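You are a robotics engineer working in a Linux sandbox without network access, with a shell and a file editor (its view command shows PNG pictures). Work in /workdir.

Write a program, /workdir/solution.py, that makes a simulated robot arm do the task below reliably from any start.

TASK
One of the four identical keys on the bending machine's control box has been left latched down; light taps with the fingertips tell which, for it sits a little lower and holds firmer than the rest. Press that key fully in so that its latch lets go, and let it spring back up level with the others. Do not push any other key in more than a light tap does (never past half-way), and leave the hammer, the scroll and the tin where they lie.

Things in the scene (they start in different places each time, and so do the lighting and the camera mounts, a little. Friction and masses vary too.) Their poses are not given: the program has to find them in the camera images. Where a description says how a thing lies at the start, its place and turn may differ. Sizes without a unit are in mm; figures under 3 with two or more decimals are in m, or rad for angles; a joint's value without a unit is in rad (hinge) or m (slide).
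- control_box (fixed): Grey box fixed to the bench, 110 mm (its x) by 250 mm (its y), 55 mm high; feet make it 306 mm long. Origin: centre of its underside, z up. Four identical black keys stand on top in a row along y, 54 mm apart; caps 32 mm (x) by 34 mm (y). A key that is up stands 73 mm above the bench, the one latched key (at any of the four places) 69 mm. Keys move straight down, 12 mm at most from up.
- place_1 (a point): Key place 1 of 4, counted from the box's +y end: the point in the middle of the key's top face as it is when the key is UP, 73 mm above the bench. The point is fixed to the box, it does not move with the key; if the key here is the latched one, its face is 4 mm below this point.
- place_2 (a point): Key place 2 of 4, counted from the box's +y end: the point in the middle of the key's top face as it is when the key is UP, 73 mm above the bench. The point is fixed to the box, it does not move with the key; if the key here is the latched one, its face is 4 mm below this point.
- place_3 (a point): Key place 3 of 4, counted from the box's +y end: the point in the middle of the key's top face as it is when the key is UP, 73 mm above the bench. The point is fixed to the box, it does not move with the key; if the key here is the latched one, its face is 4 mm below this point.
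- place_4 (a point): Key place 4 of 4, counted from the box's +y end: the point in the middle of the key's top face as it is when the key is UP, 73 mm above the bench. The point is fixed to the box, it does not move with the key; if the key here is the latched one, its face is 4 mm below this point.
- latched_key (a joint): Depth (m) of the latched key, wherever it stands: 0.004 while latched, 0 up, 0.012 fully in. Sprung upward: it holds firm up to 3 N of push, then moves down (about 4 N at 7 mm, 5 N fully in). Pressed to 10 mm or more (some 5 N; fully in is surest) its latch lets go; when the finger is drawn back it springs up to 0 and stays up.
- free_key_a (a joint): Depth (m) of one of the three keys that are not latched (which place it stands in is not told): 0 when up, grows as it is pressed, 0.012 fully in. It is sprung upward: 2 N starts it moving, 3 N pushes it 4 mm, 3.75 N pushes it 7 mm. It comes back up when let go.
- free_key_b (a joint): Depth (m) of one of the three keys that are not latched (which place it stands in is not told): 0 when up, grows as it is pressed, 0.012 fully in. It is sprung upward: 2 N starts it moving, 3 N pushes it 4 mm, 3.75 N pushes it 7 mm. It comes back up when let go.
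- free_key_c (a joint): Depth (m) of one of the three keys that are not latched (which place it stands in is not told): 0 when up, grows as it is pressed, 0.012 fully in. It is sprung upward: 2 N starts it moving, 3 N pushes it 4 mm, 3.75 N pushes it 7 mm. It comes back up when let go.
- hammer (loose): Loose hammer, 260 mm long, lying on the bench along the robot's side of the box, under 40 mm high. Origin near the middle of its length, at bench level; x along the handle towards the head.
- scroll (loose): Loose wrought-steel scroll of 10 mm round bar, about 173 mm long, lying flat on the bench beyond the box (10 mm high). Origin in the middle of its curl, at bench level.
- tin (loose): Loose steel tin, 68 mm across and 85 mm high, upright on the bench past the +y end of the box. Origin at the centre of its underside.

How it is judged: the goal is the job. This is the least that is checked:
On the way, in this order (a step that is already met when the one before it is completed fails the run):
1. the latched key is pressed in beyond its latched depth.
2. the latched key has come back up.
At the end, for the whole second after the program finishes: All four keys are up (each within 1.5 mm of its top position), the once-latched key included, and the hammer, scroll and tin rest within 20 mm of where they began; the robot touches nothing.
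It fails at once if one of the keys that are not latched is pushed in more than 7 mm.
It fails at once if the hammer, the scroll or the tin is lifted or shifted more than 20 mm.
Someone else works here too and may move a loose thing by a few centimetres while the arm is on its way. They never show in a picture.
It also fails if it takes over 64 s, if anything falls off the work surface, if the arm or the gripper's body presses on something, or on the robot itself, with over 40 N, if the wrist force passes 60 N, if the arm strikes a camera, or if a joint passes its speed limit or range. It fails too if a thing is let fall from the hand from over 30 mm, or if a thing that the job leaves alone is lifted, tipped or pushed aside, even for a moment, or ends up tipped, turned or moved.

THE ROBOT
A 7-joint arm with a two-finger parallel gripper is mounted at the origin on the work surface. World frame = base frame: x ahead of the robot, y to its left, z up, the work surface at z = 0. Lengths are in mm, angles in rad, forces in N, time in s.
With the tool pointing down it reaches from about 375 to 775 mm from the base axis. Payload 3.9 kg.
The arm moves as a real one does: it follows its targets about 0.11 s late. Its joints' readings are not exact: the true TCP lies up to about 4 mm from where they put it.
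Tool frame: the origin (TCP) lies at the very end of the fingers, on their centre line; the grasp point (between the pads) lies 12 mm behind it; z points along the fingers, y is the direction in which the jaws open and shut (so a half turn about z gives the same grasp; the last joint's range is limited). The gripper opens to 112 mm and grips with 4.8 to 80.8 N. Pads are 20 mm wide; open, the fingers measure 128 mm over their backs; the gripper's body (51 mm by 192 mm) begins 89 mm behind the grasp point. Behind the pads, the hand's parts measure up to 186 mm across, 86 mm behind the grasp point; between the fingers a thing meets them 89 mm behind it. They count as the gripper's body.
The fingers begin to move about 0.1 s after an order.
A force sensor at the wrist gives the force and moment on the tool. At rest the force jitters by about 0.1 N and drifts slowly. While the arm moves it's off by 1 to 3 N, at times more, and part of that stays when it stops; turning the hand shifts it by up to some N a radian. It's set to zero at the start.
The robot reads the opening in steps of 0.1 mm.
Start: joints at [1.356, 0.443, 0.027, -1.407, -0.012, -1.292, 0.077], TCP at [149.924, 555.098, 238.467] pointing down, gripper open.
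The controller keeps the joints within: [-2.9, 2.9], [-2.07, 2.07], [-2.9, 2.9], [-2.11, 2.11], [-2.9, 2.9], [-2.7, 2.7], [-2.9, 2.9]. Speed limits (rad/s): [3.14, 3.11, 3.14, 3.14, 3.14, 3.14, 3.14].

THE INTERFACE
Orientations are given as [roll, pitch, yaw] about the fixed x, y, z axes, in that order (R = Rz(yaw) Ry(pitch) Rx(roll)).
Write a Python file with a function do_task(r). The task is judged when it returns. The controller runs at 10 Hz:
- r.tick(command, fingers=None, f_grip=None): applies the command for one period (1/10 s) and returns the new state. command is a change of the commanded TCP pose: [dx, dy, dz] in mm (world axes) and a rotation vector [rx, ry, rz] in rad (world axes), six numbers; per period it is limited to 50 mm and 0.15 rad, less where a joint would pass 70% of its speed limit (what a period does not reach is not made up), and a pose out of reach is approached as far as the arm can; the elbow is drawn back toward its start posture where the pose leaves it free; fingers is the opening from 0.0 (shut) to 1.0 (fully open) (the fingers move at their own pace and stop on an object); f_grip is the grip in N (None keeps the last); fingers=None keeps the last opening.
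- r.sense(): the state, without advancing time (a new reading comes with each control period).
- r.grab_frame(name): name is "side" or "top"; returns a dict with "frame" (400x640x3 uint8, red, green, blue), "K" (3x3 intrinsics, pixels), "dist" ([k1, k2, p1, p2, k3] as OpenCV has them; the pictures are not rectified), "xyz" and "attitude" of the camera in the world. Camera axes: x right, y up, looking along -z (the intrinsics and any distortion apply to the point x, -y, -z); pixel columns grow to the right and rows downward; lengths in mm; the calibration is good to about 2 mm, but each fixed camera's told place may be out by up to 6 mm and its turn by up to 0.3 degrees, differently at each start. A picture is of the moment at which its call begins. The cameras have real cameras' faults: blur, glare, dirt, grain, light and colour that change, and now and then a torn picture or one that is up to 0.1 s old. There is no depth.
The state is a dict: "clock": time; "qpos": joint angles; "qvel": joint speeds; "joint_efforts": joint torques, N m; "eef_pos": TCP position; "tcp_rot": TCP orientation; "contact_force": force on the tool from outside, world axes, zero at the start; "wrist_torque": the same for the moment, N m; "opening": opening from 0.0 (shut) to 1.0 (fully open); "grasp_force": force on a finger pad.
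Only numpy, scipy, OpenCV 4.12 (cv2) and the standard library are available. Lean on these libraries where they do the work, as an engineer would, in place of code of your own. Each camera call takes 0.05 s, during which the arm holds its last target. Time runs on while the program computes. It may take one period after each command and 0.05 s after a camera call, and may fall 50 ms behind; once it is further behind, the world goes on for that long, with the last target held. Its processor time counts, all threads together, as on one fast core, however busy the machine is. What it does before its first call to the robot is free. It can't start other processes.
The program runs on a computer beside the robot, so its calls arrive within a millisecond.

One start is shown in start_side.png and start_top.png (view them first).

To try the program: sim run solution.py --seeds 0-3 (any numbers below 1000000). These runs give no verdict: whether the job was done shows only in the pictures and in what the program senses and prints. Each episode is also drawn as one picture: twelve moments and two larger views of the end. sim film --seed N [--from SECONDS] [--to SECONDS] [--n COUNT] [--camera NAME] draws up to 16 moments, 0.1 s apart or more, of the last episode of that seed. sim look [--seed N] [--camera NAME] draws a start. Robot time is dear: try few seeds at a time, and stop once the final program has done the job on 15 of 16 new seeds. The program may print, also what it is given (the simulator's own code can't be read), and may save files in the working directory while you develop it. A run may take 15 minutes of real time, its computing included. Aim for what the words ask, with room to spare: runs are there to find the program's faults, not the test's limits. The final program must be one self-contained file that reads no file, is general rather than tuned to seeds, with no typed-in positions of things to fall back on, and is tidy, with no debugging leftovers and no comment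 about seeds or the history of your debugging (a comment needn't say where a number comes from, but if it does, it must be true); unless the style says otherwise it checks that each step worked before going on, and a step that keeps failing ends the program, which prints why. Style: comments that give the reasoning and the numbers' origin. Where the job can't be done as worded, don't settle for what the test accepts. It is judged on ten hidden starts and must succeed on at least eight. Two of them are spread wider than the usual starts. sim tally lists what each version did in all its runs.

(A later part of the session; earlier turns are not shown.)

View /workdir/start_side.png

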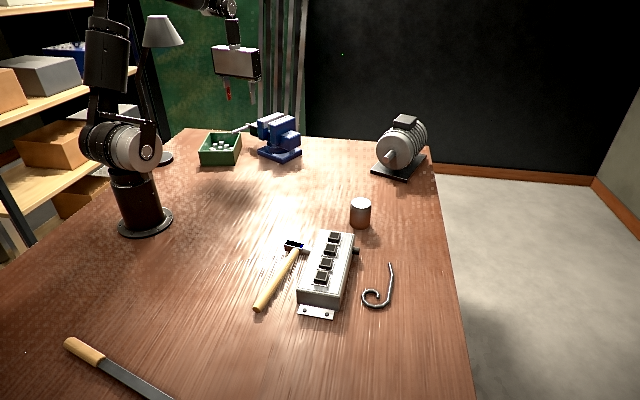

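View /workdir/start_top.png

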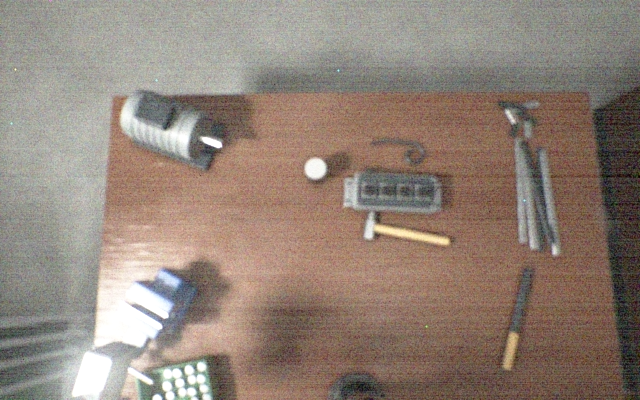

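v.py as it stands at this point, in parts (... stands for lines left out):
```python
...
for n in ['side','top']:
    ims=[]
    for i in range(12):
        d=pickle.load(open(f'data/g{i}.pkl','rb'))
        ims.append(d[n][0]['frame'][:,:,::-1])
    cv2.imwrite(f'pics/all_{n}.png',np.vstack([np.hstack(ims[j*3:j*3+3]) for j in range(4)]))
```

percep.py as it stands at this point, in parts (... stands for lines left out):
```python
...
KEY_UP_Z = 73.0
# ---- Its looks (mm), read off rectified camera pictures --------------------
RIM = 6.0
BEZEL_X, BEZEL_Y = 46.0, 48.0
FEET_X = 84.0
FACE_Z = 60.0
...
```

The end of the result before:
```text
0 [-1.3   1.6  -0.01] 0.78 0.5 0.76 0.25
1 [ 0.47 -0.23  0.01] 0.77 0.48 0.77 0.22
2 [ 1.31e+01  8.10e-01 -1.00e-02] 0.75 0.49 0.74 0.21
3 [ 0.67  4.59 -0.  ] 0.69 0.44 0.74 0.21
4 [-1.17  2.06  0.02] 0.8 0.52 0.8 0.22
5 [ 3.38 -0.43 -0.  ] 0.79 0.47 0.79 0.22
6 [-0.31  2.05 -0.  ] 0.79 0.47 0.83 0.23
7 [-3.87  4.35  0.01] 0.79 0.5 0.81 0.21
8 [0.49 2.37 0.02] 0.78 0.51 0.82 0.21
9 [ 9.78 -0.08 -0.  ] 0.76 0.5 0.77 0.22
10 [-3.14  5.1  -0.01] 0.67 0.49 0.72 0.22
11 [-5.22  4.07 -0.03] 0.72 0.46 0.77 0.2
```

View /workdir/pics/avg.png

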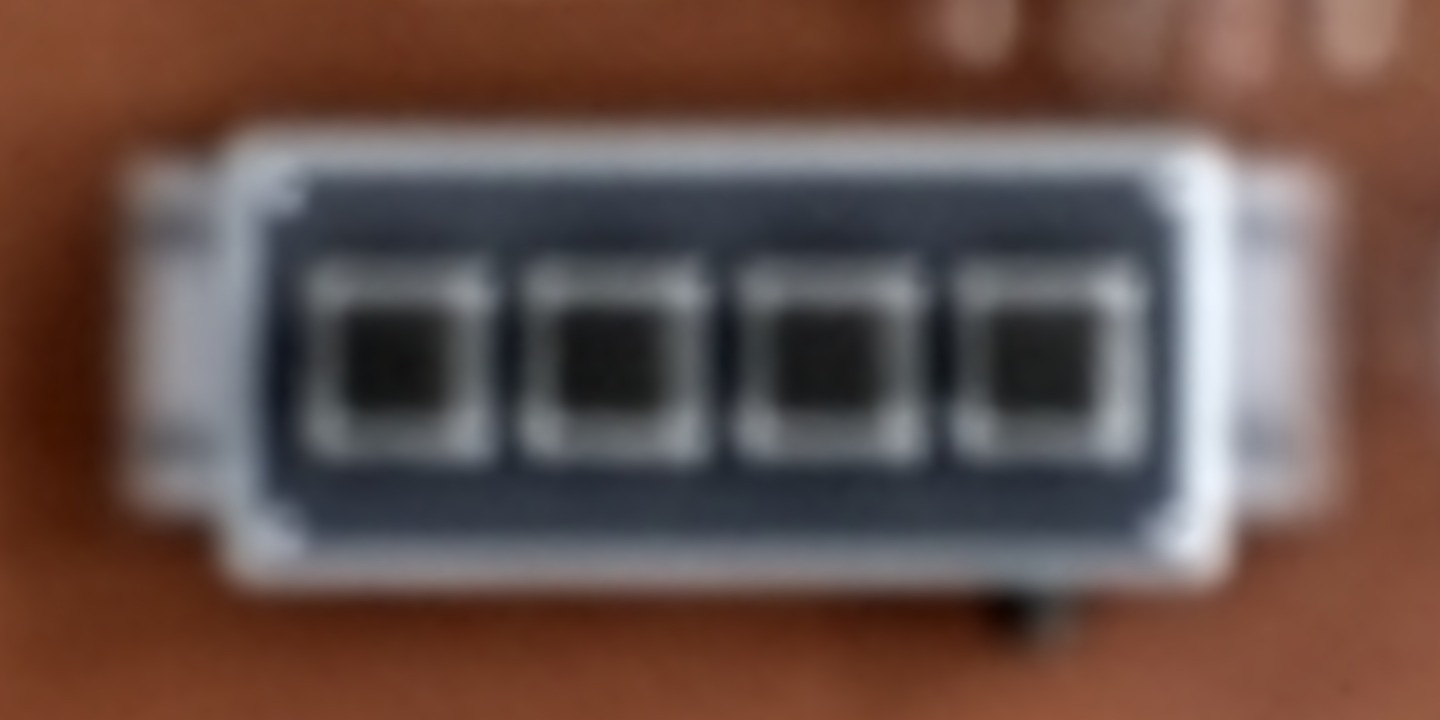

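```bash
cd /workdir; sed -i 's/^RIM = 6.0/RIM = 8.0/; s/^BEZEL_X, BEZEL_Y = 46.0, 48.0/BEZEL_X, BEZEL_Y = 48.0, 46.0/' percep.py; cat >> percep.py <<'E'


def outline(size_x, size_y, y0, z):
    """Points along a level rectangle: rows of x, y, z and the edge's direction."""
    along_x = np.arange(-size_x / 2 + 3, size_x / 2 - 2, CELL)
    along_y = np.arange(-size_y / 2 + 3, size_y / 2 - 2, CELL)
    rows = []
    for side in (-0.5, 0.5):
        rows += [(x, y0 + side * size_y, z, 1, 0) for x in along_x]
        rows += [(side * size_x, y0 + y, z, 0, 1) for y in along_y]
    return np.array(rows)


class SideMatcher:
    def __init__(self, view):
        self.view = view
        tensor = 0
        img = blur(view.image, 0.6)
        gx = cv2.Sobel(img, cv2.CV_32F, 1, 0) / 8
        gy = cv2.Sobel(img, cv2.CV_32F, 0, 1) / 8
        xx, yy, xy = (gx * gx).mean(2), (gy * gy).mean(2), (gx * gy).mean(2)
        energy = xx + yy
        norm = energy + 0.5 * blur(energy, 4.0) + 4.0
        self.field = blur(np.dstack([(xx - yy) / norm, 2 * xy / norm]), 0.5)
        self.edges = np.vstack([outline(BOX_X - 4, BOX_Y - 4, 0, BOX_Z)] + [outline(CAP_X-2, CAP_Y-2, y, KEY_UP_Z - 1) for y in KEY_Y])

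    def score(self, pose):
        R = turn(pose[2]).T
        xy = self.edges[None, :, :2] @ R + pose[:2]
        z = self.edges[None, :, 2]
        p = self.view.pixels(xy, z)
        d = (self.view.pixels(xy + self.edges[:, 3:] @ R, z) - p)[0]
        a = 2 * np.arctan2(d[:, 1], d[:, 0])
        f = cv2.remap(self.field, p, None, cv2.INTER_LINEAR)[0]
        return float(-(f[:, 0] * np.cos(a) + f[:, 1] * np.sin(a)).mean())
E
cat > t2.py <<'E'
from percep import *
import pickle,time
P=pickle.load(open('poses2.pkl','rb'));ims=[]
for i in range(12):
    d=pickle.load(open(f'data/g{i}.pkl','rb'));t=time.process_time()
    m=SideMatcher(View(d['side']));p=P[i];g=np.arange(-30,31,1.5)
    S=np.array([[m.score(p+[a,b,0]) for b in g] for a in g]);a,b=np.unravel_index(S.argmax(),S.shape)
    p0=p+[g[a],g[b],0];sc=np.array([1,1,.01])
    o=minimize(lambda q:-m.score(p0+q*sc),np.zeros(3),method='Nelder-Mead',options=dict(initial_simplex=np.vstack([np.zeros(3),2*np.eye(3)]),xatol=.1,fatol=1e-3))
    q=p0+o.x*sc;print(i,np.round(q-p,3),round(-o.fun,2),round(time.process_time()-t,2))
    px=m.view.pixels(m.edges[:,:2]@turn(q[2]).T+q[:2],m.edges[:,2]);c=px.mean(0).astype(int)-[50,40]
    im=cv2.resize(m.view.image[c[1]:c[1]+80,c[0]:c[0]+100],None,fx=5,fy=5,interpolation=cv2.INTER_CUBIC).clip(0,255).astype(np.uint8)
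    for u in (px-c+.5)*5-.5: cv2.circle(im,(int(u[0]),int(u[1])),1,(255,0,0),-1)
    im[:123,:123]=cv2.resize((S.clip(0,.5)*510).astype(np.uint8),None,fx=3,fy=3)[...,None]
    ims.append(im[:,:,::-1])
cv2.imwrite('pics/s.png',np.vstack([np.hstack(ims[j*4:j*4+4]) for j in range(3)]))
E
python3 t2.py
cat percep.py > exp1.py; cat >> exp1.py <<'E'

import pickle
def do_task(r):
    m=TopMatcher(View([r.grab_frame('top') for _ in range(5)]));S=m.scores()
    k,a,b=np.unravel_index(S.argmax(),S.shape);p=np.array([SEARCH_X[a],SEARCH_Y[b],YAWS[k]])
    sc=np.array([1,1,.01])
    o=minimize(lambda q:-m.score(p+q*sc),np.zeros(3),method='Nelder-Mead',options=dict(initial_simplex=np.vstack([np.zeros(3),2*np.eye(3)]),xatol=.1,fatol=1e-3))
    p=p+o.x*sc;print(p)
    s=r.sense();cmd=np.array(s['eef_pos']);R=[Rotation.from_euler('xyz',s['tcp_rot'])];log=[]
    def go(to,n,Rt=None,smooth=True):
        p0=cmd.copy();rv=(Rt*R[0].inv()).as_rotvec() if Rt else np.zeros(3)
        u=np.linspace(0,1,n+1);u=u*u*(3-2*u) if smooth else u
        for du in np.diff(u):
            d=(np.array(to)-p0)*du;cmd[:]+=d
            s=r.tick([*d,*rv*du],fingers=0.,f_grip=20);log.append([s['clock'],*cmd,*s['eef_pos'],*s['contact_force'],*s['wrist_torque'],s['opening']])
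        if Rt:R[0]=Rt
    keys=[turn(p[2])@[0,y]+p[:2] for y in KEY_Y]
    go([*keys[0],230],25,Rotation.from_euler('xyz',[np.pi,0,p[2]]));go([*keys[0],84],12);go(cmd.copy(),8);print(r.sense())
    for k,v in zip(keys,[.3,.5,1,.5]):
        go([*k,84],8);go(cmd.copy(),6)
        go([*k,69 if v!=1 else 70],int(round(15/v)),smooth=False);go(cmd.copy(),6)
        go([*k,84],8);go(cmd.copy(),4)
    np.save('/workdir/data/log.npy',np.array(log))
E
sim run exp1.py --seeds 1-1
cat > pl.py <<'E'
import numpy as np,sys
L=np.load('data/log.npy');np.set_printoptions(suppress=True,linewidth=200)
for l in L: print('%5.1f cz %6.1f z %6.2f exy %5.1f %5.1f F %5.2f %5.2f %5.2f T %6.3f %6.3f o %.2f'%(l[0],l[3],l[6],l[4]-l[1],l[5]-l[2],*l[7:12],l[13]))
E
python3 pl.py
```

View /workdir/pics/s.png

```text
0 [-3.638 -4.267  0.011] 0.61 0.18
1 [ 3.416 -1.72   0.004] 0.53 0.18
2 [ 3.433 -5.704  0.013] 0.57 0.18
3 [ 5.7340e+00 -1.9248e+01  9.0000e-03] 0.47 0.17
4 [-1.04  -2.407  0.009] 0.54 0.17
5 [ 3.041e+00  4.752e+00 -2.000e-03] 0.41 0.18
6 [ 7.221e+00  3.350e-01 -4.000e-03] 0.47 0.17
7 [-1.813  0.044  0.007] 0.54 0.18
8 [ 1.603e+00 -8.705e+00  3.000e-03] 0.35 0.18
9 [-1.2569e+01 -6.0110e+00  8.0000e-03] 0.49 0.17
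10 [-6.230e-01  6.781e+00  6.000e-03] 0.59 0.16
11 [6.344 1.638 0.013] 0.46 0.16
seed 1: ran (31.61 s, 0.26 s of it while the program computed)
  peaks (forces smoothed over 0.04 s; joint_speed as a share of its limit): {'wrist_N': 3.08, 'joint_speed': 0.14}
  printed:
    [5.44571897e+02 1.77124500e+02 1.69571157e-01]
    {'clock': 5.0083, 'qpos': array([ 0.57320263,  0.63942603, -0.08685154, -1.5351063 ,  0.06207973,
           -0.97013021,  0.29878741]), 'qvel': array([-0.02295281, -0.02164757,  0.03636211, -0.00925949, -0.02712963,
            0.00172344,  0.02067606]), 'joint_efforts': array([ -9.85750881, -54.28995148,   3.17704155,   5.30911413,
            -2.5395834 ,   1.33307378,   0.51460958]), 'eef_pos': array([530.80274007, 257.13505202,  83.65361679]), 'tcp_rot': array([3.14092332e+00, 1.51779185e-04, 1.69523380e-01]), 'contact_force': array([-5.94820365, -0.43455141,  0.17881347]), 'wrist_torque': array([ 0.00229678,  0.03162825, -0.02087188]), 'grasp_force': 0.0, 'opening': 0.0035860838537020517}
seed 1 drawn, picture: /workdir/pics/film_13_1.png
1 run
  0.6 cz  237.8 z 237.85 exy  -1.8   1.4 F -0.00  0.03 -0.14 T -0.009  0.002 o 1.00
  0.7 cz  237.7 z 237.69 exy  -6.7   5.2 F -0.97  0.62 -0.03 T  0.063  0.073 o 0.93
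  0.8 cz  237.5 z 236.45 exy -10.3   7.4 F -0.71  0.42  0.01 T  0.050  0.053 o 0.82
  0.9 cz  237.3 z 236.55 exy -12.0   9.0 F -0.71  1.02 -0.57 T  0.031  0.034 o 0.71
  1.0 cz  237.0 z 237.14 exy -13.4  10.6 F -1.09 -0.31  0.57 T  0.017  0.031 o 0.60
  1.1 cz  236.7 z 237.40 exy -15.0  12.1 F -1.54  0.24 -0.48 T  0.021  0.029 o 0.49
  1.2 cz  236.3 z 237.34 exy -16.5  13.5 F -0.88  0.10 -0.96 T  0.015  0.029 o 0.38
  1.3 cz  235.9 z 237.09 exy -18.0  14.7 F -1.82  0.11  1.34 T  0.016  0.024 o 0.27
  1.4 cz  235.5 z 236.74 exy -19.2  15.7 F -0.65 -0.16 -0.17 T  0.003  0.017 o 0.16
  1.5 cz  235.1 z 236.36 exy -20.2  16.5 F -1.94 -0.35  0.20 T  0.002  0.023 o 0.05
  1.6 cz  234.6 z 235.96 exy -21.1  17.0 F -3.03  1.52 -1.25 T -0.010  0.010 o 0.01
  1.7 cz  234.1 z 235.79 exy -21.6  17.4 F -3.15 -1.26 -0.88 T  0.000  0.017 o 0.00
  1.8 cz  233.7 z 236.62 exy -22.1  17.1 F -3.13  0.44  1.08 T  0.010  0.004 o 0.00
  1.9 cz  233.2 z 236.88 exy -23.2  15.4 F -2.59 -0.54  0.95 T -0.039  0.017 o 0.00
  2.0 cz  232.8 z 236.71 exy -22.8  15.2 F -3.37 -1.21 -0.37 T -0.029  0.024 o 0.00
  2.1 cz  232.3 z 236.30 exy -21.4  15.4 F -4.36 -0.51 -0.35 T -0.020  0.021 o 0.00
  2.2 cz  231.9 z 235.88 exy -20.2  14.8 F -3.06  0.49 -0.72 T -0.015  0.016 o 0.00
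  2.3 cz  231.5 z 235.47 exy -18.9  13.7 F -3.25 -0.89  0.81 T -0.023  0.031 o 0.00
  2.4 cz  231.1 z 235.12 exy -17.4  12.4 F -4.35 -1.57  0.56 T -0.034  0.029 o 0.00
  2.5 cz  230.8 z 234.76 exy -15.6  10.7 F -5.01  0.12  0.50 T -0.019  0.009 o 0.00
  2.6 cz  230.5 z 234.43 exy -13.4   8.9 F -5.24 -0.35  1.02 T -0.018  0.027 o 0.00
  2.7 cz  230.3 z 234.32 exy -10.6   5.9 F -5.00 -1.77  0.24 T -0.025  0.015 o 0.00
  2.8 cz  230.1 z 234.18 exy  -7.2   2.2 F -5.39 -1.35  0.92 T -0.071 -0.000 o 0.00
  2.9 cz  230.0 z 232.83 exy  -4.5   1.3 F -5.57 -0.96 -0.13 T -0.041  0.003 o 0.00
  3.0 cz  230.0 z 231.34 exy  -2.1   1.3 F -5.80 -0.54 -0.19 T -0.029 -0.011 o 0.00
  3.1 cz  227.1 z 230.31 exy  -0.5   0.6 F -5.78 -0.86 -0.41 T -0.045  0.038 o 0.00
  3.2 cz  219.2 z 229.05 exy   0.4   1.2 F -5.25 -0.39  0.35 T  0.005  0.031 o 0.00
  3.3 cz  207.2 z 221.34 exy   1.0   1.7 F -5.97  0.20  0.49 T -0.002  0.030 o 0.00
  3.4 cz  192.1 z 208.33 exy   0.5   1.3 F -5.16 -0.69  0.59 T -0.006  0.032 o 0.00
  3.5 cz  175.1 z 192.92 exy   0.3   1.1 F -6.62 -0.31  0.47 T  0.000  0.047 o 0.00
  3.6 cz  157.0 z 175.99 exy   0.2   1.1 F -5.58 -0.30 -0.98 T -0.009  0.030 o 0.00
  3.7 cz  138.9 z 158.08 exy   0.2   1.1 F -5.76 -0.39 -0.25 T  0.007  0.037 o 0.00
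  3.8 cz  121.9 z 140.05 exy   0.1   1.0 F -5.53 -0.59 -0.11 T -0.005  0.034 o 0.00
  3.9 cz  106.8 z 123.01 exy  -0.0   1.0 F -6.88 -0.28 -0.59 T -0.007  0.041 o 0.00
  4.0 cz   94.8 z 107.95 exy  -0.1   0.9 F -6.27  0.14 -1.11 T  0.004  0.037 o 0.00
  4.1 cz   86.9 z  95.88 exy  -0.2   0.6 F -5.43 -0.18 -0.67 T -0.003  0.037 o 0.00
  4.2 cz   84.0 z  87.88 exy  -0.3   0.4 F -5.51 -0.69 -0.66 T -0.004  0.058 o 0.00
  4.3 cz   84.0 z  84.79 exy  -0.1   0.3 F -5.55 -0.41 -0.42 T  0.009  0.025 o 0.00
  4.4 cz   84.0 z  84.07 exy   0.0   0.3 F -5.97 -0.26  0.23 T  0.008  0.037 o 0.00
  4.5 cz   84.0 z  83.38 exy  -0.1   0.2 F -5.82 -0.31  0.03 T -0.001  0.033 o 0.00
  4.6 cz   84.0 z  82.72 exy  -0.3   0.0 F -5.70 -0.38  0.06 T -0.004  0.032 o 0.00
  4.7 cz   84.0 z  82.11 exy  -0.5  -0.1 F -5.69 -0.69 -0.06 T -0.004  0.037 o 0.00
  4.8 cz   84.0 z  81.78 exy  -0.7  -0.2 F -5.81 -0.27 -0.01 T  0.004  0.024 o 0.00
  4.9 cz   84.0 z  82.63 exy  -0.4  -0.0 F -5.87 -0.39  0.07 T  0.020  0.042 o 0.00
  5.0 cz   84.0 z  83.65 exy  -0.1   0.2 F -5.95 -0.43  0.18 T  0.002  0.032 o 0.00
  5.1 cz   84.0 z  84.17 exy   0.0   0.2 F -5.69 -0.42  0.13 T  0.011  0.024 o 0.00
  5.2 cz   84.0 z  84.45 exy   0.1   0.3 F -5.70 -0.35  0.17 T  0.003  0.035 o 0.00
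  5.3 cz   84.0 z  84.59 exy   0.1   0.4 F -5.81 -0.27  0.17 T  0.012  0.042 o 0.00
  5.4 cz   84.0 z  84.62 exy   0.2   0.3 F -5.78 -0.39  0.07 T -0.002  0.040 o 0.00
  5.5 cz   84.0 z  84.61 exy   0.1   0.3 F -5.72 -0.33  0.14 T -0.012  0.032 o 0.00
  5.6 cz   84.0 z  84.64 exy   0.2   0.3 F -5.78 -0.32  0.17 T  0.013  0.034 o 0.00
  5.7 cz   84.0 z  84.64 exy   0.2   0.3 F -5.76 -0.32  0.09 T  0.007  0.022 o 0.00
  5.8 cz   84.0 z  84.64 exy   0.1   0.3 F -5.84 -0.32  0.14 T  0.014  0.044 o 0.00
  5.9 cz   84.0 z  84.65 exy   0.2   0.3 F -5.78 -0.29  0.11 T -0.014  0.027 o 0.00
  6.0 cz   84.0 z  84.64 exy   0.2   0.3 F -5.76 -0.28  0.12 T  0.006  0.036 o 0.00
  6.1 cz   84.0 z  84.62 exy   0.1   0.4 F -5.82 -0.30  0.18 T  0.009  0.029 o 0.00
  6.2 cz   84.0 z  84.65 exy   0.2   0.4 F -5.74 -0.32  0.19 T  0.005  0.032 o 0.00
  6.3 cz   84.0 z  84.66 exy   0.2   0.4 F -5.72 -0.37  0.23 T  0.006  0.036 o 0.00
  6.4 cz   84.0 z  84.62 exy   0.1   0.3 F -5.85 -0.38  0.16 T -0.010  0.038 o 0.00
  6.5 cz   83.7 z  84.58 exy   0.1   0.4 F -5.67 -0.37  0.24 T -0.006  0.031 o 0.00
  6.6 cz   83.4 z  84.37 exy   0.2   0.4 F -5.76 -0.27  0.04 T -0.006  0.027 o 0.00
  6.7 cz   83.1 z  84.06 exy   0.2   0.3 F -5.94 -0.46  0.37 T -0.001  0.026 o 0.00
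  6.8 cz   82.8 z  83.74 exy   0.2   0.3 F -5.69 -0.18 -0.04 T -0.002  0.024 o 0.00
  6.9 cz   82.5 z  83.42 exy   0.1   0.3 F -5.80 -0.30  0.09 T  0.008  0.045 o 0.00
  7.0 cz   82.2 z  83.11 exy   0.2   0.3 F -5.67 -0.36  0.11 T -0.008  0.023 o 0.00
  7.1 cz   81.9 z  82.84 exy   0.2   0.3 F -5.66 -0.10  0.23 T  0.001  0.035 o 0.00
  7.2 cz   81.6 z  82.53 exy   0.2   0.4 F -5.76 -0.42  0.06 T -0.000  0.033 o 0.00
  7.3 cz   81.3 z  82.26 exy   0.1   0.3 F -5.77 -0.38  0.27 T -0.000  0.025 o 0.00
  7.4 cz   81.0 z  81.98 exy   0.2   0.3 F -5.78 -0.53  0.26 T -0.003  0.024 o 0.00
  7.5 cz   80.7 z  81.71 exy   0.2   0.4 F -5.89 -0.49  0.28 T  0.004  0.014 o 0.00
  7.6 cz   80.4 z  81.46 exy   0.2   0.3 F -5.86 -0.32  0.13 T  0.001  0.031 o 0.00
  7.7 cz   80.1 z  81.20 exy   0.2   0.4 F -5.69 -0.34  0.22 T  0.004  0.031 o 0.00
  7.8 cz   79.8 z  80.97 exy   0.2   0.4 F -5.72 -0.29  0.25 T  0.004  0.025 o 0.00
  7.9 cz   79.5 z  80.70 exy   0.2   0.4 F -5.67 -0.44  0.22 T -0.006  0.033 o 0.00
  8.0 cz   79.2 z  80.47 exy   0.2   0.4 F -5.76 -0.36  0.34 T -0.007  0.024 o 0.00
  8.1 cz   78.9 z  80.27 exy   0.3   0.4 F -5.67 -0.42  0.25 T -0.004  0.052 o 0.00
  8.2 cz   78.6 z  80.03 exy   0.3   0.4 F -5.71 -0.29  0.10 T  0.004  0.030 o 0.00
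  8.3 cz   78.3 z  79.83 exy   0.3   0.4 F -5.80 -0.29  0.36 T -0.002  0.039 o 0.00
  8.4 cz   78.0 z  79.64 exy   0.4   0.4 F -5.67 -0.40  0.30 T  0.005  0.055 o 0.00
  8.5 cz   77.7 z  79.41 exy   0.4   0.5 F -5.72 -0.47  0.28 T -0.013  0.036 o 0.00
  8.6 cz   77.4 z  79.20 exy   0.4   0.5 F -5.76 -0.29  0.24 T -0.001  0.024 o 0.00
  8.7 cz   77.1 z  79.01 exy   0.4   0.5 F -5.79 -0.49  0.20 T  0.001  0.040 o 0.00
  8.8 cz   76.8 z  78.83 exy   0.5   0.5 F -5.69 -0.31  0.25 T  0.005  0.044 o 0.00
  8.9 cz   76.5 z  78.64 exy   0.5   0.5 F -5.93 -0.43  0.09 T  0.010  0.029 o 0.00
  9.0 cz   76.2 z  78.46 exy   0.5   0.6 F -5.93 -0.39  0.15 T  0.001  0.022 o 0.00
  9.1 cz   75.9 z  78.29 exy   0.5   0.6 F -5.77 -0.52  0.20 T  0.007  0.026 o 0.00
  9.2 cz   75.6 z  78.15 exy   0.6   0.6 F -5.87 -0.45  0.43 T  0.006  0.037 o 0.00
  9.3 cz   75.3 z  77.31 exy   0.5   0.5 F -5.73 -0.21  0.10 T -0.010  0.022 o 0.00
  9.4 cz   75.0 z  76.38 exy   0.3   0.4 F -5.87 -0.16 -0.02 T -0.002  0.036 o 0.00
  9.5 cz   74.7 z  75.78 exy   0.2   0.3 F -5.81 -0.41  0.05 T -0.001  0.033 o 0.00
  9.6 cz   74.4 z  75.38 exy   0.1   0.3 F -5.82 -0.25  0.20 T -0.004  0.039 o 0.00
  9.7 cz   74.1 z  75.05 exy   0.2   0.3 F -5.67 -0.25  0.28 T -0.012  0.038 o 0.00
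  9.8 cz   73.8 z  74.74 exy   0.1   0.3 F -5.71 -0.42  0.39 T -0.002  0.031 o 0.00
  9.9 cz   73.5 z  74.45 exy   0.1   0.3 F -5.87 -0.37  0.16 T -0.012  0.035 o 0.00
 10.0 cz   73.2 z  74.13 exy   0.1   0.3 F -5.82 -0.35  0.12 T -0.010  0.029 o 0.00
 10.1 cz   72.9 z  73.85 exy   0.2   0.4 F -5.89 -0.35  0.32 T -0.007  0.035 o 0.00
 10.2 cz   72.6 z  73.51 exy   0.1   0.3 F -5.73 -0.38  0.34 T  0.007  0.033 o 0.00
 10.3 cz   72.3 z  73.22 exy   0.1   0.3 F -5.64 -0.47  0.13 T -0.001  0.036 o 0.00
 10.4 cz   72.0 z  72.94 exy   0.2   0.4 F -5.71 -0.41  0.19 T  0.009  0.027 o 0.00
 10.5 cz   71.7 z  72.61 exy   0.1   0.4 F -5.51 -0.45  0.18 T  0.001  0.031 o 0.00
 10.6 cz   71.4 z  72.31 exy   0.1   0.3 F -5.57 -0.31  0.09 T  0.005  0.042 o 0.00
 10.7 cz   71.1 z  72.02 exy   0.1   0.3 F -5.63 -0.40  0.20 T  0.000  0.038 o 0.00
 10.8 cz   70.8 z  71.74 exy   0.1   0.4 F -5.79 -0.34  0.09 T -0.012  0.033 o 0.00
 10.9 cz   70.5 z  71.44 exy   0.1   0.3 F -5.49 -0.30  0.25 T -0.014  0.038 o 0.00
 11.0 cz   70.2 z  71.15 exy   0.2   0.4 F -5.69 -0.41  0.05 T -0.006  0.027 o 0.00
 11.1 cz   69.9 z  70.87 exy   0.1   0.3 F -5.58 -0.28  0.18 T -0.001  0.034 o 0.00
 11.2 cz   69.6 z  70.55 exy   0.1   0.3 F -5.61 -0.39  0.21 T  0.009  0.041 o 0.00
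 11.3 cz   69.3 z  70.23 exy   0.1   0.3 F -5.66 -0.29  0.07 T -0.003  0.038 o 0.00
 11.4 cz   69.0 z  69.95 exy   0.1   0.3 F -5.47 -0.41 -0.16 T -0.005  0.036 o 0.00
 11.5 cz   69.0 z  69.67 exy   0.1   0.3 F -5.50 -0.55 -0.03 T -0.003  0.027 o 0.00
 11.6 cz   69.0 z  69.62 exy   0.2   0.3 F -5.66 -0.44  0.05 T  0.013  0.028 o 0.00
 11.7 cz   69.0 z  69.55 exy   0.1   0.3 F -5.52 -0.48  0.02 T -0.011  0.029 o 0.00
 11.8 cz   69.0 z  69.54 exy   0.1   0.3 F -5.61 -0.44 -0.05 T  0.008  0.029 o 0.00
 11.9 cz   69.0 z  69.48 exy   0.1   0.3 F -5.57 -0.42  0.14 T -0.003  0.026 o 0.00
 12.0 cz   69.0 z  69.50 exy   0.1   0.3 F -5.50 -0.60  0.08 T -0.008  0.028 o 0.00
 12.1 cz   69.6 z  69.47 exy   0.1   0.3 F -5.61 -0.59  0.03 T -0.004  0.037 o 0.00
 12.2 cz   71.3 z  69.46 exy   0.1   0.3 F -5.61 -0.41  0.12 T -0.007  0.043 o 0.00
 12.3 cz   73.7 z  69.44 exy   0.1   0.3 F -5.00 -0.17  0.09 T  0.028 -0.000 o 0.00
 12.4 cz   76.5 z  69.62 exy  -1.8  -0.8 F -5.89 -0.62  0.05 T -0.017  0.039 o 0.00
 12.5 cz   79.3 z  72.40 exy  -2.6  -1.2 F -6.27 -0.22  0.71 T -0.002  0.036 o 0.00
 12.6 cz   81.7 z  77.10 exy  -1.3  -0.5 F -5.71 -0.09  0.28 T  0.011  0.009 o 0.00
 12.7 cz   83.4 z  80.94 exy  -0.5  -0.0 F -5.91 -0.61  0.78 T  0.008  0.020 o 0.00
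 12.8 cz   84.0 z  83.34 exy  -0.1   0.1 F -5.88 -0.23  0.09 T  0.014  0.034 o 0.00
 12.9 cz   84.0 z  84.35 exy   0.0   0.2 F -5.59 -0.31  0.03 T  0.014  0.021 o 0.00
 13.0 cz   84.0 z  84.50 exy   0.0   0.3 F -5.78 -0.42 -0.08 T  0.006  0.036 o 0.00
 13.1 cz   84.0 z  84.52 exy   0.0   0.3 F -5.75 -0.26 -0.03 T -0.004  0.033 o 0.00
 13.2 cz   84.0 z  84.50 exy   0.0   0.3 F -5.77 -0.36  0.09 T  0.005  0.032 o 0.00
 13.3 cz   84.0 z  84.52 exy  -0.2   2.4 F -5.60  0.06 -0.09 T  0.014  0.047 o 0.00
 13.4 cz   84.0 z  85.17 exy  -0.1   6.5 F -5.89 -0.26 -0.39 T  0.044  0.049 o 0.00
 13.5 cz   84.0 z  86.29 exy   0.2  10.1 F -5.60  0.23  0.43 T  0.039  0.000 o 0.00
 13.6 cz   84.0 z  85.73 exy  -1.2  11.3 F -5.70 -0.78 -0.15 T  0.001  0.046 o 0.00
 13.7 cz   84.0 z  85.22 exy  -1.5  11.7 F -6.13  0.06 -0.52 T  0.037  0.048 o 0.00
 13.8 cz   84.0 z  85.07 exy  -1.1   9.6 F -5.13 -1.11 -0.35 T -0.004  0.043 o 0.00
 13.9 cz   84.0 z  84.94 exy  -0.6   6.5 F -5.51 -0.85 -0.17 T -0.028  0.027 o 0.00
 14.0 cz   84.0 z  84.86 exy  -0.1   2.7 F -5.43 -1.15 -0.07 T -0.041  0.039 o 0.00
 14.1 cz   84.0 z  84.79 exy   0.3   0.2 F -5.63 -0.67  0.14 T -0.016  0.034 o 0.00
 14.2 cz   84.0 z  84.72 exy   0.3   0.2 F -5.73 -0.25  0.13 T -0.003  0.033 o 0.00
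 14.3 cz   84.0 z  84.69 exy   0.3   0.2 F -5.65 -0.16  0.11 T  0.003  0.050 o 0.00
 14.4 cz   84.0 z  84.71 exy   0.3   0.2 F -5.77 -0.20 -0.03 T  0.008  0.041 o 0.00
 14.5 cz   84.0 z  84.66 exy   0.2   0.2 F -5.71 -0.12 -0.03 T -0.015  0.031 o 0.00
 14.6 cz   84.0 z  84.65 exy   0.2   0.2 F -5.82 -0.20  0.09 T -0.011  0.034 o 0.00
 14.7 cz   83.5 z  84.59 exy   0.2   0.1 F -5.71 -0.20  0.03 T -0.002  0.042 o 0.00
 14.8 cz   83.0 z  84.45 exy   0.2   0.2 F -5.68 -0.31 -0.10 T  0.003  0.036 o 0.00
 14.9 cz   82.5 z  84.32 exy   0.3   0.2 F -5.77 -0.23  0.12 T -0.006  0.037 o 0.00
 15.0 cz   82.0 z  84.16 exy   0.4   0.3 F -5.76 -0.40  0.12 T  0.014  0.047 o 0.00
 15.1 cz   81.5 z  84.01 exy   0.5   0.3 F -5.78 -0.43  0.04 T  0.009  0.020 o 0.00
 15.2 cz   81.0 z  83.89 exy   0.7   0.4 F -5.88 -0.45 -0.08 T -0.012  0.038 o 0.00
 15.3 cz   80.5 z  83.74 exy   0.8   0.4 F -5.80 -0.25 -0.13 T  0.013  0.043 o 0.00
 15.4 cz   80.0 z  83.59 exy   0.9   0.5 F -5.70 -0.39  0.04 T  0.005  0.048 o 0.00
 15.5 cz   79.5 z  82.93 exy   0.9   0.4 F -5.63 -0.16  0.11 T  0.007  0.033 o 0.00
 15.6 cz   79.0 z  81.49 exy   0.6   0.0 F -5.90 -0.39 -0.31 T  0.010  0.041 o 0.00
 15.7 cz   78.5 z  80.28 exy   0.5  -0.4 F -6.08 -0.39 -0.21 T -0.003  0.029 o 0.00
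 15.8 cz   78.0 z  79.42 exy   0.4  -0.5 F -5.77 -0.21 -0.20 T  0.008  0.041 o 0.00
 15.9 cz   77.5 z  78.80 exy   0.4  -0.5 F -5.93 -0.23 -0.16 T -0.005  0.023 o 0.00
 16.0 cz   77.0 z  78.21 exy   0.3  -0.5 F -5.88 -0.81  0.07 T -0.027  0.039 o 0.00
 16.1 cz   76.5 z  77.62 exy   0.1   0.2 F -6.19 -0.66 -0.06 T  0.007  0.047 o 0.00
 16.2 cz   76.0 z  77.09 exy   0.0   0.4 F -6.04 -0.47 -0.04 T -0.003  0.048 o 0.00
 16.3 cz   75.5 z  76.60 exy   0.0   0.5 F -5.87 -0.28  0.07 T  0.010  0.042 o 0.00
 16.4 cz   75.0 z  76.12 exy   0.0   0.5 F -5.90 -0.48  0.10 T  0.003  0.025 o 0.00
 16.5 cz   74.5 z  75.59 exy   0.0   0.5 F -6.01 -0.60 -0.10 T  0.006  0.018 o 0.00
 16.6 cz   74.0 z  75.08 exy   0.0   0.6 F -5.83 -0.47  0.07 T -0.005  0.029 o 0.00
 16.7 cz   73.5 z  74.60 exy   0.0   0.6 F -5.98 -0.28  0.11 T  0.014  0.033 o 0.00
 16.8 cz   73.0 z  74.12 exy   0.1   0.4 F -5.95 -0.30  0.15 T -0.010  0.030 o 0.00
 16.9 cz   72.5 z  73.62 exy   0.1   0.4 F -5.80 -0.48  0.04 T -0.004  0.024 o 0.00
 17.0 cz   72.0 z  73.11 exy   0.1   0.3 F -5.89 -0.47  0.15 T  0.013  0.017 o 0.00
 17.1 cz   71.5 z  72.63 exy   0.2   0.3 F -5.91 -0.41  0.16 T -0.009  0.035 o 0.00
 17.2 cz   71.0 z  72.14 exy   0.1   0.3 F -5.98 -0.13  0.03 T -0.004  0.037 o 0.00
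 17.3 cz   70.5 z  71.69 exy   0.1   0.3 F -6.21 -0.26  1.72 T  0.020  0.147 o 0.00
 17.4 cz   70.0 z  71.33 exy   0.2   0.3 F -6.45 -0.40  1.82 T  0.005  0.174 o 0.00
 17.5 cz   69.5 z  70.78 exy   0.1   0.3 F -6.28 -0.33  1.90 T -0.007  0.173 o 0.00
 17.6 cz   69.0 z  70.23 exy   0.1   0.3 F -6.58 -0.23  2.27 T  0.001  0.175 o 0.00
 17.7 cz   69.0 z  69.76 exy   0.1   0.3 F -6.24 -0.12  2.10 T  0.012  0.167 o 0.00
 17.8 cz   69.0 z  69.69 exy   0.2   0.3 F -6.25 -0.41  2.42 T -0.023  0.167 o 0.00
 17.9 cz   69.0 z  69.61 exy   0.1   0.3 F -5.90 -1.38  2.31 T -0.276  0.092 o 0.00
 18.0 cz   69.0 z  69.63 exy   0.1   0.4 F -6.00 -1.24  2.35 T -0.254  0.105 o 0.00
 18.1 cz   69.0 z  69.65 exy   0.2   0.3 F -5.97 -1.23  2.35 T -0.250  0.107 o 0.00
 18.2 cz   69.0 z  69.65 exy   0.1   0.3 F -6.08 -1.23  2.22 T -0.248  0.109 o 0.00
 18.3 cz   69.6 z  69.61 exy   0.1   0.4 F -5.99 -1.36  2.35 T -0.267  0.122 o 0.00
 18.4 cz   71.3 z  69.64 exy   0.1   0.3 F -6.00 -1.35  2.38 T -0.251  0.112 o 0.00
 18.5 cz   73.7 z  69.64 exy   0.1   0.3 F -4.85 -0.82  2.28 T -0.133 -0.188 o 0.00
 18.6 cz   76.5 z  69.74 exy  -1.2  -0.5 F -4.08  0.90  1.78 T  0.225 -0.321 o 0.00
 18.7 cz   79.3 z  72.47 exy  -2.1  -1.1 F -5.58 -0.95 -0.14 T  0.006  0.020 o 0.00
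 18.8 cz   81.7 z  76.64 exy  -1.8  -1.0 F -5.66 -0.41 -0.07 T -0.001  0.034 o 0.00
 18.9 cz   83.4 z  80.52 exy  -0.8  -0.4 F -5.55 -0.83  0.08 T -0.011  0.024 o 0.00
 19.0 cz   84.0 z  83.09 exy  -0.4   0.2 F -5.78 -0.52  0.19 T -0.001  0.033 o 0.00
 19.1 cz   84.0 z  84.20 exy  -0.1   0.3 F -5.80 -0.66 -0.11 T  0.009  0.034 o 0.00
 19.2 cz   84.0 z  84.45 exy  -0.1   0.4 F -5.74 -0.55 -0.13 T -0.003  0.032 o 0.00
 19.3 cz   84.0 z  84.46 exy  -0.0   0.4 F -5.58 -0.68 -0.04 T  0.005  0.038 o 0.00
 19.4 cz   84.0 z  84.46 exy   0.0   0.4 F -5.64 -0.55 -0.08 T -0.006  0.032 o 0.00
 19.5 cz   84.0 z  84.48 exy  -0.3   2.5 F -5.71 -0.19 -0.04 T  0.030  0.030 o 0.00
 19.6 cz   84.0 z  84.85 exy  -0.4   6.6 F -6.25 -0.16 -0.14 T  0.029  0.063 o 0.00
 19.7 cz   84.0 z  86.01 exy   0.3  10.2 F -5.92 -0.49  0.49 T  0.034  0.008 o 0.00
 19.8 cz   84.0 z  86.04 exy  -0.6  11.5 F -4.81 -0.92 -0.02 T  0.017  0.029 o 0.00
 19.9 cz   84.0 z  85.37 exy  -1.3  11.6 F -5.50 -0.07  0.08 T  0.003  0.030 o 0.00
 20.0 cz   84.0 z  85.06 exy  -1.2   9.7 F -5.99 -0.76 -0.05 T -0.015  0.040 o 0.00
 20.1 cz   84.0 z  84.95 exy  -0.7   6.5 F -6.07 -0.41 -0.28 T -0.038  0.035 o 0.00
 20.2 cz   84.0 z  84.85 exy  -0.1   2.7 F -5.84 -0.31  0.26 T -0.042  0.035 o 0.00
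 20.3 cz   84.0 z  84.77 exy   0.3   0.3 F -5.75 -0.70 -0.26 T -0.010  0.027 o 0.00
 20.4 cz   84.0 z  84.67 exy   0.2   0.2 F -5.70 -0.30 -0.17 T  0.012  0.048 o 0.00
 20.5 cz   84.0 z  84.67 exy   0.2   0.2 F -5.63 -0.21 -0.19 T  0.013  0.043 o 0.00
 20.6 cz   84.0 z  84.65 exy   0.2   0.2 F -5.77 -0.35 -0.18 T  0.010  0.041 o 0.00
 20.7 cz   84.0 z  84.62 exy   0.2   0.1 F -5.63 -0.33 -0.23 T  0.011  0.027 o 0.00
 20.8 cz   84.0 z  84.60 exy   0.1   0.2 F -5.73 -0.42 -0.09 T  0.004  0.035 o 0.00
 20.9 cz   83.1 z  84.56 exy   0.2   0.2 F -5.87 -0.53 -0.16 T  0.014  0.031 o 0.00
 21.0 cz   82.1 z  84.34 exy   0.4   0.2 F -5.70 -0.22 -0.03 T  0.016  0.041 o 0.00
 21.1 cz   81.2 z  84.08 exy   0.6   0.3 F -5.71 -0.42 -0.09 T -0.020  0.056 o 0.00
 21.2 cz   80.3 z  83.80 exy   0.8   0.4 F -5.72 -0.43 -0.12 T -0.001  0.031 o 0.00
 21.3 cz   79.3 z  83.51 exy   1.0   0.4 F -5.71 -0.44 -0.07 T -0.001  0.045 o 0.00
 21.4 cz   78.4 z  83.01 exy   1.2   0.5 F -5.69 -0.57  0.19 T  0.002  0.042 o 0.00
 21.5 cz   77.5 z  81.22 exy   0.9   0.4 F -5.97 -0.34 -0.33 T -0.007  0.045 o 0.00
 21.6 cz   76.5 z  79.24 exy   0.5   0.3 F -5.93 -0.59  0.19 T  0.010  0.048 o 0.00
 21.7 cz   75.6 z  77.70 exy   0.3   0.2 F -5.88 -0.40  0.39 T -0.009  0.029 o 0.00
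 21.8 cz   74.7 z  76.45 exy   0.2   0.1 F -5.64 -0.33  0.36 T  0.008  0.029 o 0.00
 21.9 cz   73.7 z  75.39 exy   0.2   0.1 F -6.00 -0.53  0.15 T  0.002  0.037 o 0.00
 22.0 cz   72.8 z  74.41 exy   0.1   0.1 F -5.74 -0.31 -0.17 T -0.002  0.041 o 0.00
 22.1 cz   71.9 z  73.46 exy   0.2   0.1 F -5.58 -0.15  0.00 T -0.005  0.040 o 0.00
 22.2 cz   70.9 z  72.50 exy   0.1   0.1 F -5.59 -0.35  0.03 T  0.003  0.034 o 0.00
 22.3 cz   70.0 z  71.64 exy   0.1   0.1 F -5.87 -0.39  1.78 T  0.021  0.111 o 0.00
 22.4 cz   70.0 z  70.94 exy   0.1   0.1 F -6.15 -0.24  1.97 T  0.037  0.148 o 0.00
 22.5 cz   70.0 z  70.79 exy   0.2   0.1 F -6.21 -0.24  2.09 T  0.028  0.146 o 0.00
 22.6 cz   70.0 z  70.77 exy   0.1   0.1 F -6.15 -0.26  2.22 T  0.019  0.160 o 0.00
 22.7 cz   70.0 z  70.74 exy   0.1   0.1 F -6.19 -0.26  2.10 T  0.017  0.143 o 0.00
 22.8 cz   70.0 z  70.77 exy   0.2   0.1 F -6.13 -0.20  2.17 T  0.018  0.151 o 0.00
 22.9 cz   70.0 z  70.78 exy   0.2   0.1 F -6.19 -0.22  2.17 T  0.018  0.139 o 0.00
 23.0 cz   70.6 z  70.76 exy   0.2   0.1 F -6.15 -0.25  2.18 T  0.026  0.161 o 0.00
 23.1 cz   72.2 z  70.76 exy   0.2   0.1 F -6.14 -0.36  2.15 T -0.019  0.141 o 0.00
 23.2 cz   74.4 z  70.68 exy   0.1   0.1 F -5.26 -0.56  2.03 T -0.069 -0.003 o 0.00
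 23.3 cz   77.0 z  70.71 exy  -1.2  -0.2 F -3.80  0.07  2.14 T  0.096 -0.375 o 0.00
 23.4 cz   79.6 z  72.72 exy  -2.7  -0.6 F -5.98 -0.30 -0.00 T  0.007  0.045 o 0.00
 23.5 cz   81.8 z  76.68 exy  -2.1  -0.4 F -5.40 -0.53 -0.23 T -0.006  0.022 o 0.00
 23.6 cz   83.4 z  80.54 exy  -1.1  -0.1 F -5.73 -0.41  0.32 T  0.006  0.017 o 0.00
 23.7 cz   84.0 z  83.07 exy  -0.5   0.2 F -5.53 -0.47 -0.03 T  0.008  0.035 o 0.00
 23.8 cz   84.0 z  84.19 exy  -0.2   0.2 F -5.63 -0.63  0.03 T  0.014  0.032 o 0.00
 23.9 cz   84.0 z  84.43 exy  -0.1   0.3 F -5.67 -0.42 -0.07 T  0.010  0.039 o 0.00
 24.0 cz   84.0 z  84.47 exy   0.0   0.1 F -5.67 -0.26 -0.00 T  0.017  0.024 o 0.00
 24.1 cz   84.0 z  84.50 exy   0.1   0.1 F -5.69 -0.36 -0.15 T  0.011  0.030 o 0.00
 24.2 cz   84.0 z  84.53 exy  -0.3   2.3 F -5.85 -0.14  0.03 T  0.025  0.042 o 0.00
 24.3 cz   84.0 z  84.51 exy  -0.8   6.6 F -5.49 -0.11 -0.24 T  0.062  0.056 o 0.00
 24.4 cz   84.0 z  85.21 exy  -0.6   9.8 F -5.73  0.22 -0.41 T  0.028  0.062 o 0.00
 24.5 cz   84.0 z  85.86 exy   0.0  11.5 F -4.95 -0.32 -0.35 T  0.018  0.038 o 0.00
 24.6 cz   84.0 z  85.98 exy  -0.0  11.7 F -5.48 -0.10  0.02 T -0.003  0.036 o 0.00
 24.7 cz   84.0 z  85.34 exy  -0.9  10.3 F -5.67  0.69 -0.25 T  0.015  0.029 o 0.00
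 24.8 cz   84.0 z  85.03 exy  -0.8   6.8 F -5.17 -0.33 -0.27 T -0.037  0.036 o 0.00
 24.9 cz   84.0 z  84.92 exy  -0.1   2.6 F -5.55 -0.92 -0.27 T -0.044  0.030 o 0.00
 25.0 cz   84.0 z  84.77 exy   0.2   0.2 F -5.34 -0.80 -0.06 T -0.035  0.019 o 0.00
 25.1 cz   84.0 z  84.69 exy   0.2   0.1 F -5.51 -0.31  0.04 T -0.004  0.035 o 0.00
 25.2 cz   84.0 z  84.64 exy   0.2   0.2 F -5.59 -0.23  0.11 T -0.007  0.051 o 0.00
 25.3 cz   84.0 z  84.61 exy   0.2   0.2 F -5.48 -0.30  0.03 T  0.006  0.021 o 0.00
 25.4 cz   84.0 z  84.59 exy   0.1   0.2 F -5.57 -0.24 -0.07 T  0.008  0.039 o 0.00
 25.5 cz   84.0 z  84.55 exy   0.1   0.2 F -5.46 -0.10 -0.01 T  0.018  0.038 o 0.00
 25.6 cz   83.5 z  84.51 exy   0.1   0.2 F -5.56 -0.14  0.10 T  0.004  0.029 o 0.00
 25.7 cz   83.0 z  84.36 exy   0.2   0.2 F -5.40 -0.24 -0.00 T  0.006  0.032 o 0.00
 25.8 cz   82.5 z  84.25 exy   0.3   0.3 F -5.65 -0.11  0.07 T  0.003  0.031 o 0.00
 25.9 cz   82.0 z  84.11 exy   0.4   0.3 F -5.54 -0.15 -0.05 T  0.016  0.029 o 0.00
 26.0 cz   81.5 z  83.94 exy   0.5   0.3 F -5.57 -0.15  0.04 T -0.007  0.040 o 0.00
 26.1 cz   81.0 z  83.83 exy   0.7   0.3 F -5.52 -0.31 -0.01 T -0.002  0.032 o 0.00
 26.2 cz   80.5 z  83.65 exy   0.8   0.4 F -5.43 -0.20 -0.08 T  0.003  0.040 o 0.00
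 26.3 cz   80.0 z  83.52 exy   0.9   0.4 F -5.51 -0.33 -0.12 T -0.003  0.043 o 0.00
 26.4 cz   79.5 z  83.05 exy   0.9   0.4 F -5.79 -0.44  0.02 T  0.001  0.043 o 0.00
 26.5 cz   79.0 z  81.68 exy   0.6   0.3 F -5.80 -0.24 -0.28 T  0.012  0.045 o 0.00
 26.6 cz   78.5 z  80.38 exy   0.3   0.2 F -5.75  0.06 -0.32 T  0.030  0.045 o 0.00
 26.7 cz   78.0 z  79.44 exy   0.2  -0.3 F -5.96 -0.48  0.20 T  0.007  0.035 o 0.00
 26.8 cz   77.5 z  78.83 exy   0.2  -0.4 F -5.70 -0.55  0.22 T -0.004  0.038 o 0.00
 26.9 cz   77.0 z  78.22 exy   0.2  -0.4 F -5.74 -0.49  0.27 T  0.007  0.031 o 0.00
 27.0 cz   76.5 z  77.69 exy   0.2  -0.5 F -5.70 -0.33  0.15 T -0.005  0.038 o 0.00
 27.1 cz   76.0 z  77.20 exy   0.2  -0.5 F -5.79 -0.58  0.16 T -0.002  0.043 o 0.00
 27.2 cz   75.5 z  76.72 exy   0.2  -0.5 F -5.62 -0.54  0.01 T -0.000  0.029 o 0.00
 27.3 cz   75.0 z  76.16 exy   0.1   0.0 F -5.71 -0.60 -0.01 T -0.010  0.031 o 0.00
 27.4 cz   74.5 z  75.60 exy   0.1   0.4 F -5.72 -0.31  0.00 T  0.005  0.033 o 0.00
 27.5 cz   74.0 z  75.11 exy   0.1   0.4 F -5.63 -0.52  0.13 T -0.003  0.024 o 0.00
 27.6 cz   73.5 z  74.56 exy   0.0   0.5 F -5.64 -0.32  0.12 T  0.003  0.038 o 0.00
 27.7 cz   73.0 z  74.09 exy   0.1   0.5 F -5.67 -0.41  0.12 T -0.002  0.029 o 0.00
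 27.8 cz   72.5 z  73.57 exy   0.1   0.5 F -5.94 -0.39  0.27 T  0.001  0.034 o 0.00
 27.9 cz   72.0 z  73.08 exy   0.1   0.6 F -5.76 -0.36  0.02 T  0.001  0.030 o 0.00
 28.0 cz   71.5 z  72.59 exy   0.1   0.6 F -5.59 -0.34  0.15 T  0.010  0.030 o 0.00
 28.1 cz   71.0 z  72.09 exy   0.1   0.6 F -5.53 -0.28  0.18 T  0.005  0.025 o 0.00
 28.2 cz   70.5 z  71.71 exy   0.1   0.6 F -6.28  0.90  1.95 T  0.245  0.218 o 0.00
 28.3 cz   70.0 z  71.28 exy   0.1   0.6 F -6.41  0.89  1.95 T  0.288  0.226 o 0.00
 28.4 cz   69.5 z  70.73 exy   0.1   0.6 F -6.32  0.74  1.97 T  0.302  0.242 o 0.00
 28.5 cz   69.0 z  70.19 exy   0.1   0.5 F -6.24  0.82  2.48 T  0.300  0.257 o 0.00
 28.6 cz   69.0 z  69.76 exy   0.1   0.4 F -6.33  0.87  2.42 T  0.363  0.236 o 0.00
 28.7 cz   69.0 z  69.64 exy   0.1   0.4 F -6.50  1.28  2.21 T  0.392  0.262 o 0.00
 28.8 cz   69.0 z  69.65 exy   0.2   0.4 F -6.46  1.15  2.31 T  0.394  0.240 o 0.00
 28.9 cz   69.0 z  69.65 exy   0.2   0.4 F -6.50  1.18  2.29 T  0.379  0.252 o 0.00
 29.0 cz   69.0 z  69.63 exy   0.2   0.4 F -6.45  1.33  2.35 T  0.387  0.238 o 0.00
 29.1 cz   69.0 z  69.63 exy   0.2   0.4 F -6.28 -0.03  2.21 T  0.106  0.227 o 0.00
 29.2 cz   69.6 z  69.63 exy   0.1   0.4 F -6.16 -0.24  2.25 T  0.035  0.186 o 0.00
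 29.3 cz   71.3 z  69.64 exy   0.2   0.4 F -6.23 -0.30  2.34 T  0.035  0.189 o 0.00
 29.4 cz   73.7 z  69.64 exy   0.1   0.4 F -4.66  0.22  2.17 T  0.103 -0.146 o 0.00
 29.5 cz   76.5 z  69.80 exy  -1.5  -0.0 F -3.87  0.22  1.42 T  0.103 -0.380 o 0.00
 29.6 cz   79.3 z  72.55 exy  -2.5  -0.2 F -5.17 -0.45 -0.24 T -0.007  0.022 o 0.00
 29.7 cz   81.7 z  76.69 exy  -2.0  -0.3 F -5.16 -0.28  0.12 T  0.021  0.041 o 0.00
 29.8 cz   83.4 z  80.55 exy  -1.0  -0.3 F -5.89 -0.37 -0.13 T -0.007  0.035 o 0.00
 29.9 cz   84.0 z  83.15 exy  -0.3  -0.2 F -5.58 -0.60  0.05 T -0.001  0.040 o 0.00
 30.0 cz   84.0 z  84.24 exy  -0.1  -0.1 F -5.56 -0.22  0.17 T  0.007  0.032 o 0.00
 30.1 cz   84.0 z  84.47 exy  -0.0  -0.0 F -5.88 -0.47  0.08 T -0.003  0.026 o 0.00
 30.2 cz   84.0 z  84.50 exy   0.1  -0.1 F -5.82 -0.35 -0.09 T  0.004  0.026 o 0.00
 30.3 cz   84.0 z  84.53 exy   0.0  -0.1 F -5.88 -0.40  0.02 T  0.002  0.036 o 0.00
```

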